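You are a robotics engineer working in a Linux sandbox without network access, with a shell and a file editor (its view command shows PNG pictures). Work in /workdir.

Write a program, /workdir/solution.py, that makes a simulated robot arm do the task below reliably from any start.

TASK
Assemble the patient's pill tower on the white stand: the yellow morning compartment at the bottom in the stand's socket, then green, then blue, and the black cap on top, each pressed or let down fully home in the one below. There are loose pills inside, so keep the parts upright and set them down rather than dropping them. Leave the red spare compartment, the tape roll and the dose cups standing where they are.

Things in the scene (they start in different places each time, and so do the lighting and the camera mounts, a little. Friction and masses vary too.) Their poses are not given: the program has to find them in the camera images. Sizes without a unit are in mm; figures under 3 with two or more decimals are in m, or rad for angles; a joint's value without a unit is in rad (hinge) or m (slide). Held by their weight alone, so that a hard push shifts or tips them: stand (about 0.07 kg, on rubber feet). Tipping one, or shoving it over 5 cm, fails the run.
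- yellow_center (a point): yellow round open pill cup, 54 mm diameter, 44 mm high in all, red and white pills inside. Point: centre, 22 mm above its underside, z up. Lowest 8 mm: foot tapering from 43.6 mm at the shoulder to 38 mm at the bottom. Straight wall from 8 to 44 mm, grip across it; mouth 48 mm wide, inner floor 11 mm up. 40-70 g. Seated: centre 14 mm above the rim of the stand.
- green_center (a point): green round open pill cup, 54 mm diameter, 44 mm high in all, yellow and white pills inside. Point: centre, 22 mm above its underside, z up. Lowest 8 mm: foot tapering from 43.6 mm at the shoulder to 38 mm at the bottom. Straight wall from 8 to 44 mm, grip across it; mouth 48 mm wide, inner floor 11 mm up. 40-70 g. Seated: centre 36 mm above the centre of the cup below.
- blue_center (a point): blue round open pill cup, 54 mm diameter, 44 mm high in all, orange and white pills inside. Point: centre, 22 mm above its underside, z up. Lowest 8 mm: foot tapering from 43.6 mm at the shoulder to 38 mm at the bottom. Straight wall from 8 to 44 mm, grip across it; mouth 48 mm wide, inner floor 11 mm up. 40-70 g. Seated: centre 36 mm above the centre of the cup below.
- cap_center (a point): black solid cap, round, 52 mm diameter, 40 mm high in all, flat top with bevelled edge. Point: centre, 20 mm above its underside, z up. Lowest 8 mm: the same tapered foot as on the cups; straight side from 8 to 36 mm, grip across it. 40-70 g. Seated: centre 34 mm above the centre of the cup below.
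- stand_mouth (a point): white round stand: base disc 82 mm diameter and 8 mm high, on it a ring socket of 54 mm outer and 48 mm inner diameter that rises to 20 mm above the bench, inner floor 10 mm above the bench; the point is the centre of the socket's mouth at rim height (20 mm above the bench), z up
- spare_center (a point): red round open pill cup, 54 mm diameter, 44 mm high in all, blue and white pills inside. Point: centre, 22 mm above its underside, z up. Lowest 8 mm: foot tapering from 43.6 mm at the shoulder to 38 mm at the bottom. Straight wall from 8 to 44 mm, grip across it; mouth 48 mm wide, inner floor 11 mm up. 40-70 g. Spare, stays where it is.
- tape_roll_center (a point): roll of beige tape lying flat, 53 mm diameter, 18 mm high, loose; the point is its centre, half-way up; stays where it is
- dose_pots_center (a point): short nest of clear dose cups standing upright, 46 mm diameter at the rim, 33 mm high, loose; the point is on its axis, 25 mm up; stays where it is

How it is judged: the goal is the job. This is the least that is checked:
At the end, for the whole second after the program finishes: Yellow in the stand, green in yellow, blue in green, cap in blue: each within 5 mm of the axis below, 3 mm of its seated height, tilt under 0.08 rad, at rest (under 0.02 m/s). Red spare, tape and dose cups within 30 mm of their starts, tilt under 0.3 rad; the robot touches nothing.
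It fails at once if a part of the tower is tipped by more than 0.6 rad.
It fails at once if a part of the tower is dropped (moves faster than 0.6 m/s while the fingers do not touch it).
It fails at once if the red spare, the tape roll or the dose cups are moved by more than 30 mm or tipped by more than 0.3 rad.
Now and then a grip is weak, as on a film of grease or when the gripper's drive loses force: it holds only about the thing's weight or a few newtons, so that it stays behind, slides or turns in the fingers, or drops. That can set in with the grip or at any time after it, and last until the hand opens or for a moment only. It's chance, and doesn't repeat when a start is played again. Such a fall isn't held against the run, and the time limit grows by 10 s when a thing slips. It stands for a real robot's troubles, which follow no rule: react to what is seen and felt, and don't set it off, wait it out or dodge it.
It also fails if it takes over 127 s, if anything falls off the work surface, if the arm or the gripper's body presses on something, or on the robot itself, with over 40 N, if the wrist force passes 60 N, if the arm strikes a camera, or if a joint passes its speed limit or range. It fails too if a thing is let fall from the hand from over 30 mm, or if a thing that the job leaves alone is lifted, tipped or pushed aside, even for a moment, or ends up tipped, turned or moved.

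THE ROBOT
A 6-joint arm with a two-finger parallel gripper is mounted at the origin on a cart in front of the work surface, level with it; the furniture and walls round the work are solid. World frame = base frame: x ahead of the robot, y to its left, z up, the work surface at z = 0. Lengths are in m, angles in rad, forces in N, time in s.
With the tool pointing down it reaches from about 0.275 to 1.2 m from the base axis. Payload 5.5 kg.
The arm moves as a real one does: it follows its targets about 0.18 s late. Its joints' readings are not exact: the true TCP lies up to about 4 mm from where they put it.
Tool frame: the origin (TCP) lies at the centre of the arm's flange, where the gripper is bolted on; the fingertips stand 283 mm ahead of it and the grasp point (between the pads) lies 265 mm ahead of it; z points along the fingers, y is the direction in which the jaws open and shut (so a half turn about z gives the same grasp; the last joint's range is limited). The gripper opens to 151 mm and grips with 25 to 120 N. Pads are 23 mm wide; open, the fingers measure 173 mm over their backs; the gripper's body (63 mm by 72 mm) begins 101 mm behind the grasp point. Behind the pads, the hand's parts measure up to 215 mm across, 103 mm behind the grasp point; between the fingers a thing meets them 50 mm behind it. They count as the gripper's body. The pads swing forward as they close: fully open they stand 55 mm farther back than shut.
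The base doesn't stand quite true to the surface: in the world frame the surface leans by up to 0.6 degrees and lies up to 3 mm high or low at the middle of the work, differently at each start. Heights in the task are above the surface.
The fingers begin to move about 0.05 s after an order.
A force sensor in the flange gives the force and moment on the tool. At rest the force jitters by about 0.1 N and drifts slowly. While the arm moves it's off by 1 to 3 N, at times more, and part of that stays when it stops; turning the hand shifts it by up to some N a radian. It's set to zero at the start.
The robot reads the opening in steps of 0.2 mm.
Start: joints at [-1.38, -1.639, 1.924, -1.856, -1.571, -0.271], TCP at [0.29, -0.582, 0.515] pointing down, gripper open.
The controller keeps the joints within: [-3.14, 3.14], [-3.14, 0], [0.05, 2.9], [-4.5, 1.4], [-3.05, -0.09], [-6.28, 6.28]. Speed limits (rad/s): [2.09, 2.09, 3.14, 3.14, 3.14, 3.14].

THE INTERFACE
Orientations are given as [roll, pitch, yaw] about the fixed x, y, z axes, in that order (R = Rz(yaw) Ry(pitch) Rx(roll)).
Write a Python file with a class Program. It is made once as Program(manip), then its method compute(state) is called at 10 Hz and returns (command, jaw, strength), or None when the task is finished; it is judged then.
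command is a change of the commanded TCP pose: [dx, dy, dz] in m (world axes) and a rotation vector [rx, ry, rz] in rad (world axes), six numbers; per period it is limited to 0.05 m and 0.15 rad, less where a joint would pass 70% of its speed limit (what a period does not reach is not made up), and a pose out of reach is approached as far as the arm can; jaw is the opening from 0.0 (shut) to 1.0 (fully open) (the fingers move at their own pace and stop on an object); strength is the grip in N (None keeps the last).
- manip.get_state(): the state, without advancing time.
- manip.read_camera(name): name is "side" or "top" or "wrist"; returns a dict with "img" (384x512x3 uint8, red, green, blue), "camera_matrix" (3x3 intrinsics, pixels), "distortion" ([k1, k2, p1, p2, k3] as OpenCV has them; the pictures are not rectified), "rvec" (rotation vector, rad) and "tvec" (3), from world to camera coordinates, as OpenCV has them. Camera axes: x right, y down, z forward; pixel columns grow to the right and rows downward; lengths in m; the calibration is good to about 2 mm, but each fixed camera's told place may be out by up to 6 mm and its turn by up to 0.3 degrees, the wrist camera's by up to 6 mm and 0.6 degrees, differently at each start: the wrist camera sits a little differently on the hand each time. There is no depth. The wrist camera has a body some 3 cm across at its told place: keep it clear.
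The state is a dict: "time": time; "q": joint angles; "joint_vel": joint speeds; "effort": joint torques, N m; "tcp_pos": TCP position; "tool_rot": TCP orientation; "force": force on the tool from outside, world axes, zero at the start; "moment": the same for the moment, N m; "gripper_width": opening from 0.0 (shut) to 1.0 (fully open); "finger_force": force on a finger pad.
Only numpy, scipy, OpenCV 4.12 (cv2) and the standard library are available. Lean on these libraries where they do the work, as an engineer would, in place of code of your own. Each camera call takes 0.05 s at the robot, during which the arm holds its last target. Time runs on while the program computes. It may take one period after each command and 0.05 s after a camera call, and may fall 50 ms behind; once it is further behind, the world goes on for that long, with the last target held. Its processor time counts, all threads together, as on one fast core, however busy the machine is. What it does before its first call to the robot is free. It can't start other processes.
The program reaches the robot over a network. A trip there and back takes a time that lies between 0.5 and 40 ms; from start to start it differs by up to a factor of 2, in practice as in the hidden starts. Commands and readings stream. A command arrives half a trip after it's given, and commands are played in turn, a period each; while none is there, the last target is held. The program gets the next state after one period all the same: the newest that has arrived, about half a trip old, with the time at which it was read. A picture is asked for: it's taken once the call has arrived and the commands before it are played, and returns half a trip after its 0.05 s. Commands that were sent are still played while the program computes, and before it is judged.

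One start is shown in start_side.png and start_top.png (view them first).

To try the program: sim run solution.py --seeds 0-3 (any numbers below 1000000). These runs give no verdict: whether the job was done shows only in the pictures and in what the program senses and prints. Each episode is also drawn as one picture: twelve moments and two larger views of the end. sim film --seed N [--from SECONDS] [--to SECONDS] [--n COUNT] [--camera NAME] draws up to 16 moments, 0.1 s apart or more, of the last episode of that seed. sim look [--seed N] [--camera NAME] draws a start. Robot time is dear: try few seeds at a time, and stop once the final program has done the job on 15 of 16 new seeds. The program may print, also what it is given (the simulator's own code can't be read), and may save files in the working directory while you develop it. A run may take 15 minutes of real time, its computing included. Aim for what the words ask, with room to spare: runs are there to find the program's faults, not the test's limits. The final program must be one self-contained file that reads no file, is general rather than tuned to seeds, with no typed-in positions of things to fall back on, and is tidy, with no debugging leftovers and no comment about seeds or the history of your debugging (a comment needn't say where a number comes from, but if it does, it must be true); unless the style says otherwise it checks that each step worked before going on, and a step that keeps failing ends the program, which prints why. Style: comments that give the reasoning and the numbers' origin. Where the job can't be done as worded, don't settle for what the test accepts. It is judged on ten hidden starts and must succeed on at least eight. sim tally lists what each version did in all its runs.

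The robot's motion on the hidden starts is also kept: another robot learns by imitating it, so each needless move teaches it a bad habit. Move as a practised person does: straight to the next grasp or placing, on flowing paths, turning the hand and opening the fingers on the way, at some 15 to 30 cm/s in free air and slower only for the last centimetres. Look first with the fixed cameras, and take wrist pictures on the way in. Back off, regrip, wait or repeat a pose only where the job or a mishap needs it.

View /workdir/start_side.png

View /workdir/start_top.png

```bash
cd /workdir; ls -la; sim --help; sim run --help; sim look --help; sim film --help; nproc; python3 -V
```

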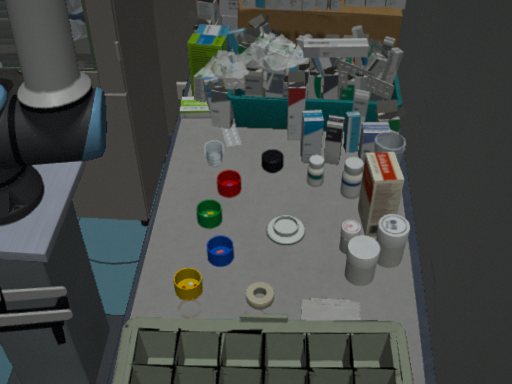

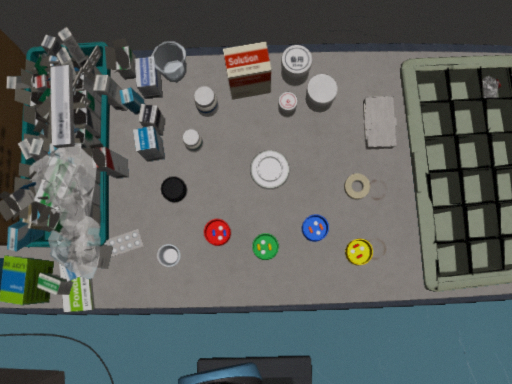

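```text
total 580
drwxr-xr-x  3 agent agent   4096 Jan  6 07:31 .
drwxr-xr-x 23 root  root    4096 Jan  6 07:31 ..
drwxr-xr-x  2 agent agent   4096 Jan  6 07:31 pics
-rw-r--r--  1 agent agent 276388 Jan  1  1970 start_side.png
-rw-r--r--  1 agent agent 302397 Jan  1  1970 start_top.png
usage: sim [-h] {run,look,film,tally} ...

positional arguments:
  {run,look,film,tally}

options:
  -h, --help            show this help message and exit
usage: sim run [-h] [--seeds SEEDS] [--film] program

positional arguments:
  program

options:
  -h, --help     show this help message and exit
  --seeds SEEDS
  --film
usage: sim look [-h] [--seed SEED] [--camera CAMERA]

options:
  -h, --help       show this help message and exit
  --seed SEED
  --camera CAMERA
usage: sim film [-h] [--seed SEED] [--from START] [--to STOP] [--n N]
                [--camera CAMERA]

options:
  -h, --help       show this help message and exit
  --seed SEED
  --from START
  --to STOP
  --n N
  --camera CAMERA
4
Python 3.13.15
```

```bash
cd /workdir; for s in 0 1 2; do sim look --seed $s; done; sim look --seed 0 --camera wrist; ls pics; sim tally; python3 -c "import matplotlib, PIL"
```

```text
picture: /workdir/pics/look_1.png
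picture: /workdir/pics/look_2.png
picture: /workdir/pics/look_3.png
picture: /workdir/pics/look_4.png
look_1.png
look_2.png
look_3.png
look_4.png
no runs yet
Traceback (most recent call last):
  File "<string>", line 1, in <module>
    import matplotlib, PIL
ModuleNotFoundError: No module named 'matplotlib'
```

View /workdir/pics/look_1.png

View /workdir/pics/look_2.png

View /workdir/pics/look_4.png

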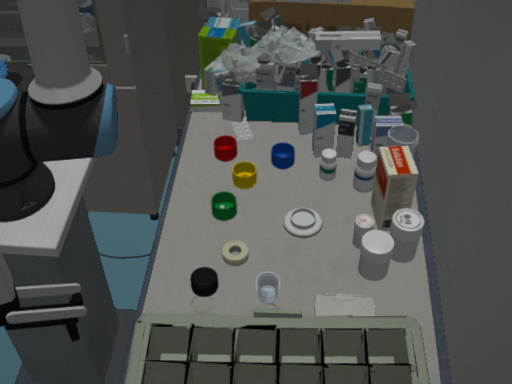

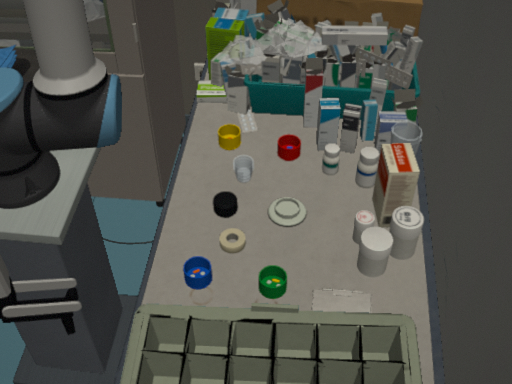

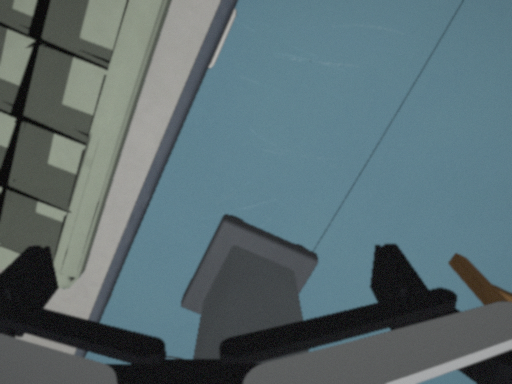

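```bash
cd /workdir; mkdir -p dev data; cat > dev/probe0.py <<'E'
import numpy as np, pickle, time, os
class Program:
    def __init__(s, m): s.m=m
    def compute(s, st):
        d={n:s.m.read_camera(n) for n in ("top","side","wrist")}
        d['st']=st
        k=len([f for f in os.listdir('/workdir/data') if f.startswith('s0_')])
        pickle.dump(d,open(f'/workdir/data/s0_{int(abs(d["top"]["tvec"][0])*1e7)}.pk','wb'))
        np.set_printoptions(precision=4,suppress=True)
        print(int(abs(d["top"]["tvec"][0])*1e7), st)
        import cv2
        for n in ("top","side","wrist"):
            c=d[n];R=cv2.Rodrigues(np.array(c['rvec']))[0]
            print(n,np.array(c['camera_matrix']).ravel(),c['distortion'],-R.T@np.array(c['tvec']),R.T)
        return None
E
sim run dev/probe0.py --seeds 0-5; ls data
```

```text
seed 0: ran (1.45 s)
  peaks (forces smoothed over 0.04 s; joint_speed as a share of its limit): {'wrist_N': 0.04, 'joint_speed': 0.0}
  printed:
    283458 {'time': 0.0, 'q': array([-1.38  , -1.6387,  1.9242, -1.8563, -1.5708, -0.271 ]), 'joint_vel': array([ 0.0011, -0.0005, -0.0018, -0.0014, -0.0012, -0.0001]), 'effort': array([ -0.1697, -40.0919, -47.243 ,  -4.5892,  -0.0021,   0.0228]), 'tcp_pos': array([ 0.2896, -0.5819,  0.5152]), 'tool_rot': array([-3.1416,  0.    , -1.109 ]), 'force': array([0., 0., 0.]), 'moment': array([-0.    , -0.0004,  0.0002]), 'finger_force': 0.0, 'gripper_width': 1.000736074270557}
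    top [652.7433   0.     263.8262   0.     652.7433 198.8198   0.       0.
       1.    ] [-0.286  0.     0.     0.     0.   ] [ 0.4173 -0.0322  1.3612] [[ 0.0027 -0.9926  0.1215]
     [-1.     -0.0022  0.0039]
     [-0.0036 -0.1215 -0.9926]]
    side [636.3511   0.     254.9194   0.     636.3511 202.8519   0.       0.
       1.    ] [-0.1683  0.      0.      0.      0.    ] [ 0.6457 -0.9828  0.9697] [[ 0.9967  0.0435 -0.0686]
     [ 0.0794 -0.6975  0.7122]
     [-0.0169 -0.7153 -0.6986]]
    wrist [406.6018   0.     252.9771   0.     406.6018 192.5313   0.       0.
       1.    ] [-0.0598  0.      0.      0.      0.    ] [ 0.3135 -0.678   0.4556] [[-0.8953 -0.4162 -0.1588]
     [-0.4455  0.8365  0.3191]
     [-0.      0.3564 -0.9343]]
seed 1: ran (1.46 s)
  peaks (forces smoothed over 0.04 s; joint_speed as a share of its limit): {'wrist_N': 0.05, 'joint_speed': 0.0}
  printed:
    337254 {'time': 0.0, 'q': array([-1.38  , -1.6387,  1.9242, -1.8563, -1.5708, -0.271 ]), 'joint_vel': array([-0.    ,  0.0006, -0.001 , -0.0007,  0.0024,  0.0017]), 'effort': array([  0.3668, -40.5359, -47.1445,  -4.5664,   0.0898,   0.0533]), 'tcp_pos': array([ 0.2896, -0.5819,  0.5152]), 'tool_rot': array([-3.1416, -0.    , -1.109 ]), 'force': array([0., 0., 0.]), 'moment': array([0.0046, 0.0031, 0.0017]), 'finger_force': 0.0, 'gripper_width': 1.000736074270557}
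    top [652.7433   0.     263.8262   0.     652.7433 198.8198   0.       0.
       1.    ] [-0.286  0.     0.     0.     0.   ] [ 0.4281 -0.0345  1.355 ] [[-0.0192 -0.9959  0.0889]
     [-0.9998  0.0186 -0.0072]
     [ 0.0055 -0.089  -0.996 ]]
    side [636.3511   0.     254.9194   0.     636.3511 202.8519   0.       0.
       1.    ] [-0.1683  0.      0.      0.      0.    ] [ 0.6714 -0.9718  0.995 ] [[ 0.9943  0.0645 -0.085 ]
     [ 0.1054 -0.7196  0.6864]
     [-0.0169 -0.6914 -0.7222]]
    wrist [406.6018   0.     252.9771   0.     406.6018 192.5313   0.       0.
       1.    ] [-0.0598  0.      0.      0.      0.    ] [ 0.3135 -0.678   0.4556] [[-0.8953 -0.4162 -0.1588]
     [-0.4455  0.8365  0.3191]
     [-0.      0.3564 -0.9343]]
seed 2: ran (1.46 s)
  peaks (forces smoothed over 0.04 s; joint_speed as a share of its limit): {'wrist_N': 0.05, 'joint_speed': 0.0}
  printed:
    223004 {'time': 0.0, 'q': array([-1.38  , -1.6387,  1.9242, -1.8563, -1.5708, -0.271 ]), 'joint_vel': array([-0.0005, -0.0007,  0.0008,  0.0012,  0.0008, -0.0015]), 'effort': array([ -0.2905, -40.1358, -47.2606,  -4.5931,  -0.0035,  -0.0412]), 'tcp_pos': array([ 0.2896, -0.5819,  0.5152]), 'tool_rot': array([ 3.1416,  0.    , -1.109 ]), 'force': array([0., 0., 0.]), 'moment': array([-0.0001,  0.0007,  0.0005]), 'finger_force': 0.0, 'gripper_width': 1.000736074270557}
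    top [652.7433   0.     263.8262   0.     652.7433 198.8198   0.       0.
       1.    ] [-0.286  0.     0.     0.     0.   ] [ 0.4007 -0.0524  1.3819] [[-0.0293 -0.9924  0.1198]
     [-0.9995  0.0306  0.0097]
     [-0.0133 -0.1195 -0.9927]]
    side [636.3511   0.     254.9194   0.     636.3511 202.8519   0.       0.
       1.    ] [-0.1683  0.      0.      0.      0.    ] [ 0.6664 -0.9843  0.9836] [[ 0.9964  0.0525 -0.0669]
     [ 0.0846 -0.689   0.7198]
     [-0.0083 -0.7229 -0.6909]]
    wrist [406.6018   0.     252.9771   0.     406.6018 192.5313   0.       0.
       1.    ] [-0.0598  0.      0.      0.      0.    ] [ 0.3135 -0.678   0.4556] [[-0.8953 -0.4162 -0.1588]
     [-0.4455  0.8365  0.3191]
     [-0.      0.3564 -0.9343]]
seed 3: ran (1.46 s)
  peaks (forces smoothed over 0.04 s; joint_speed as a share of its limit): {'wrist_N': 0.06, 'joint_speed': 0.0}
  printed:
    326670 {'time': 0.0, 'q': array([-1.38  , -1.6387,  1.9242, -1.8563, -1.5708, -0.271 ]), 'joint_vel': array([-0.001 ,  0.001 , -0.0002,  0.0015, -0.0007, -0.0011]), 'effort': array([ -0.4442, -40.6797, -47.1855,  -4.5117,   0.0006,  -0.0082]), 'tcp_pos': array([ 0.2896, -0.5819,  0.5152]), 'tool_rot': array([-3.1416, -0.    , -1.109 ]), 'force': array([0., 0., 0.]), 'moment': array([-0.0036,  0.0006,  0.0028]), 'finger_force': 0.0, 'gripper_width': 1.000736074270557}
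    top [652.7433   0.     263.8262   0.     652.7433 198.8198   0.       0.
       1.    ] [-0.286  0.     0.     0.     0.   ] [ 0.4047 -0.0472  1.3738] [[-0.0124 -0.9933  0.1145]
     [-0.9999  0.0131  0.0054]
     [-0.0069 -0.1144 -0.9934]]
    side [636.3511   0.     254.9194   0.     636.3511 202.8519   0.       0.
       1.    ] [-0.1683  0.      0.      0.      0.    ] [ 0.6354 -0.9827  0.9829] [[ 0.995   0.0883 -0.0463]
     [ 0.0951 -0.7007  0.7071]
     [ 0.0299 -0.708  -0.7056]]
    wrist [406.6018   0.     252.9771   0.     406.6018 192.5313   0.       0.
       1.    ] [-0.0598  0.      0.      0.      0.    ] [ 0.3135 -0.678   0.4556] [[-0.8953 -0.4162 -0.1587]
     [-0.4455  0.8365  0.3191]
     [-0.      0.3564 -0.9343]]
seed 4: ran (1.46 s)
  peaks (forces smoothed over 0.04 s; joint_speed as a share of its limit): {'wrist_N': 0.06, 'joint_speed': 0.0}
  printed:
    276365 {'time': 0.0, 'q': array([-1.38  , -1.6387,  1.9242, -1.8563, -1.5708, -0.271 ]), 'joint_vel': array([-0.0003,  0.0005, -0.001 , -0.0004, -0.0009,  0.0004]), 'effort': array([  0.3147, -40.7696, -47.1631,  -4.5488,  -0.0262,  -0.0312]), 'tcp_pos': array([ 0.2896, -0.5819,  0.5152]), 'tool_rot': array([-3.1416,  0.    , -1.109 ]), 'force': array([0., 0., 0.]), 'moment': array([ 0.0006, -0.0012,  0.0056]), 'finger_force': 0.0, 'gripper_width': 1.000736074270557}
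    top [652.7433   0.     263.8262   0.     652.7433 198.8198   0.       0.
       1.    ] [-0.286  0.     0.     0.     0.   ] [ 0.4267 -0.0337  1.3543] [[-0.0322 -0.9924  0.1189]
     [-0.9995  0.0313 -0.0095]
     [ 0.0057 -0.1192 -0.9929]]
    side [636.3511   0.     254.9194   0.     636.3511 202.8519   0.       0.
       1.    ] [-0.1683  0.      0.      0.      0.    ] [ 0.6589 -0.9693  1.0007] [[ 0.9947  0.0795 -0.0652]
     [ 0.1024 -0.7101  0.6966]
     [ 0.0091 -0.6996 -0.7145]]
    wrist [406.6018   0.     252.9771   0.     406.6018 192.5313   0.       0.
       1.    ] [-0.0598  0.      0.      0.      0.    ] [ 0.3135 -0.678   0.4556] [[-0.8953 -0.4162 -0.1588]
     [-0.4455  0.8365  0.3191]
     [-0.      0.3564 -0.9343]]
seed 5: ran (1.46 s)
  peaks (forces smoothed over 0.04 s; joint_speed as a share of its limit): {'wrist_N': 0.04, 'joint_speed': 0.0}
  printed:
    306733 {'time': 0.0, 'q': array([-1.38  , -1.6387,  1.9242, -1.8563, -1.5708, -0.271 ]), 'joint_vel': array([ 0.0005,  0.0022, -0.0018, -0.0011,  0.0003, -0.0001]), 'effort': array([ -0.297 , -40.1196, -47.3634,  -4.5506,  -0.0653,   0.0266]), 'tcp_pos': array([ 0.2896, -0.5819,  0.5152]), 'tool_rot': array([-3.1416, -0.    , -1.109 ]), 'force': array([0., 0., 0.]), 'moment': array([-0.0054, -0.0019, -0.0005]), 'finger_force': 0.0, 'gripper_width': 1.000736074270557}
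    top [652.7433   0.     263.8262   0.     652.7433 198.8198   0.       0.
       1.    ] [-0.286  0.     0.     0.     0.   ] [ 0.3924 -0.0484  1.381 ] [[-0.0202 -0.9912  0.1307]
     [-0.9998  0.021   0.0044]
     [-0.0071 -0.1306 -0.9914]]
    side [636.3511   0.     254.9194   0.     636.3511 202.8519   0.       0.
       1.    ] [-0.1683  0.      0.      0.      0.    ] [ 0.6752 -0.9901  0.9713] [[ 0.9941  0.0641 -0.0879]
     [ 0.1079 -0.6851  0.7204]
     [-0.014  -0.7256 -0.688 ]]
    wrist [406.6018   0.     252.9771   0.     406.6018 192.5313   0.       0.
       1.    ] [-0.0598  0.      0.      0.      0.    ] [ 0.3135 -0.678   0.4556] [[-0.8953 -0.4162 -0.1587]
     [-0.4455  0.8365  0.3191]
     [-0.      0.3564 -0.9343]]
6 run
s0_223004.pk
s0_276365.pk
s0_283458.pk
s0_306733.pk
s0_326670.pk
s0_337254.pk
```

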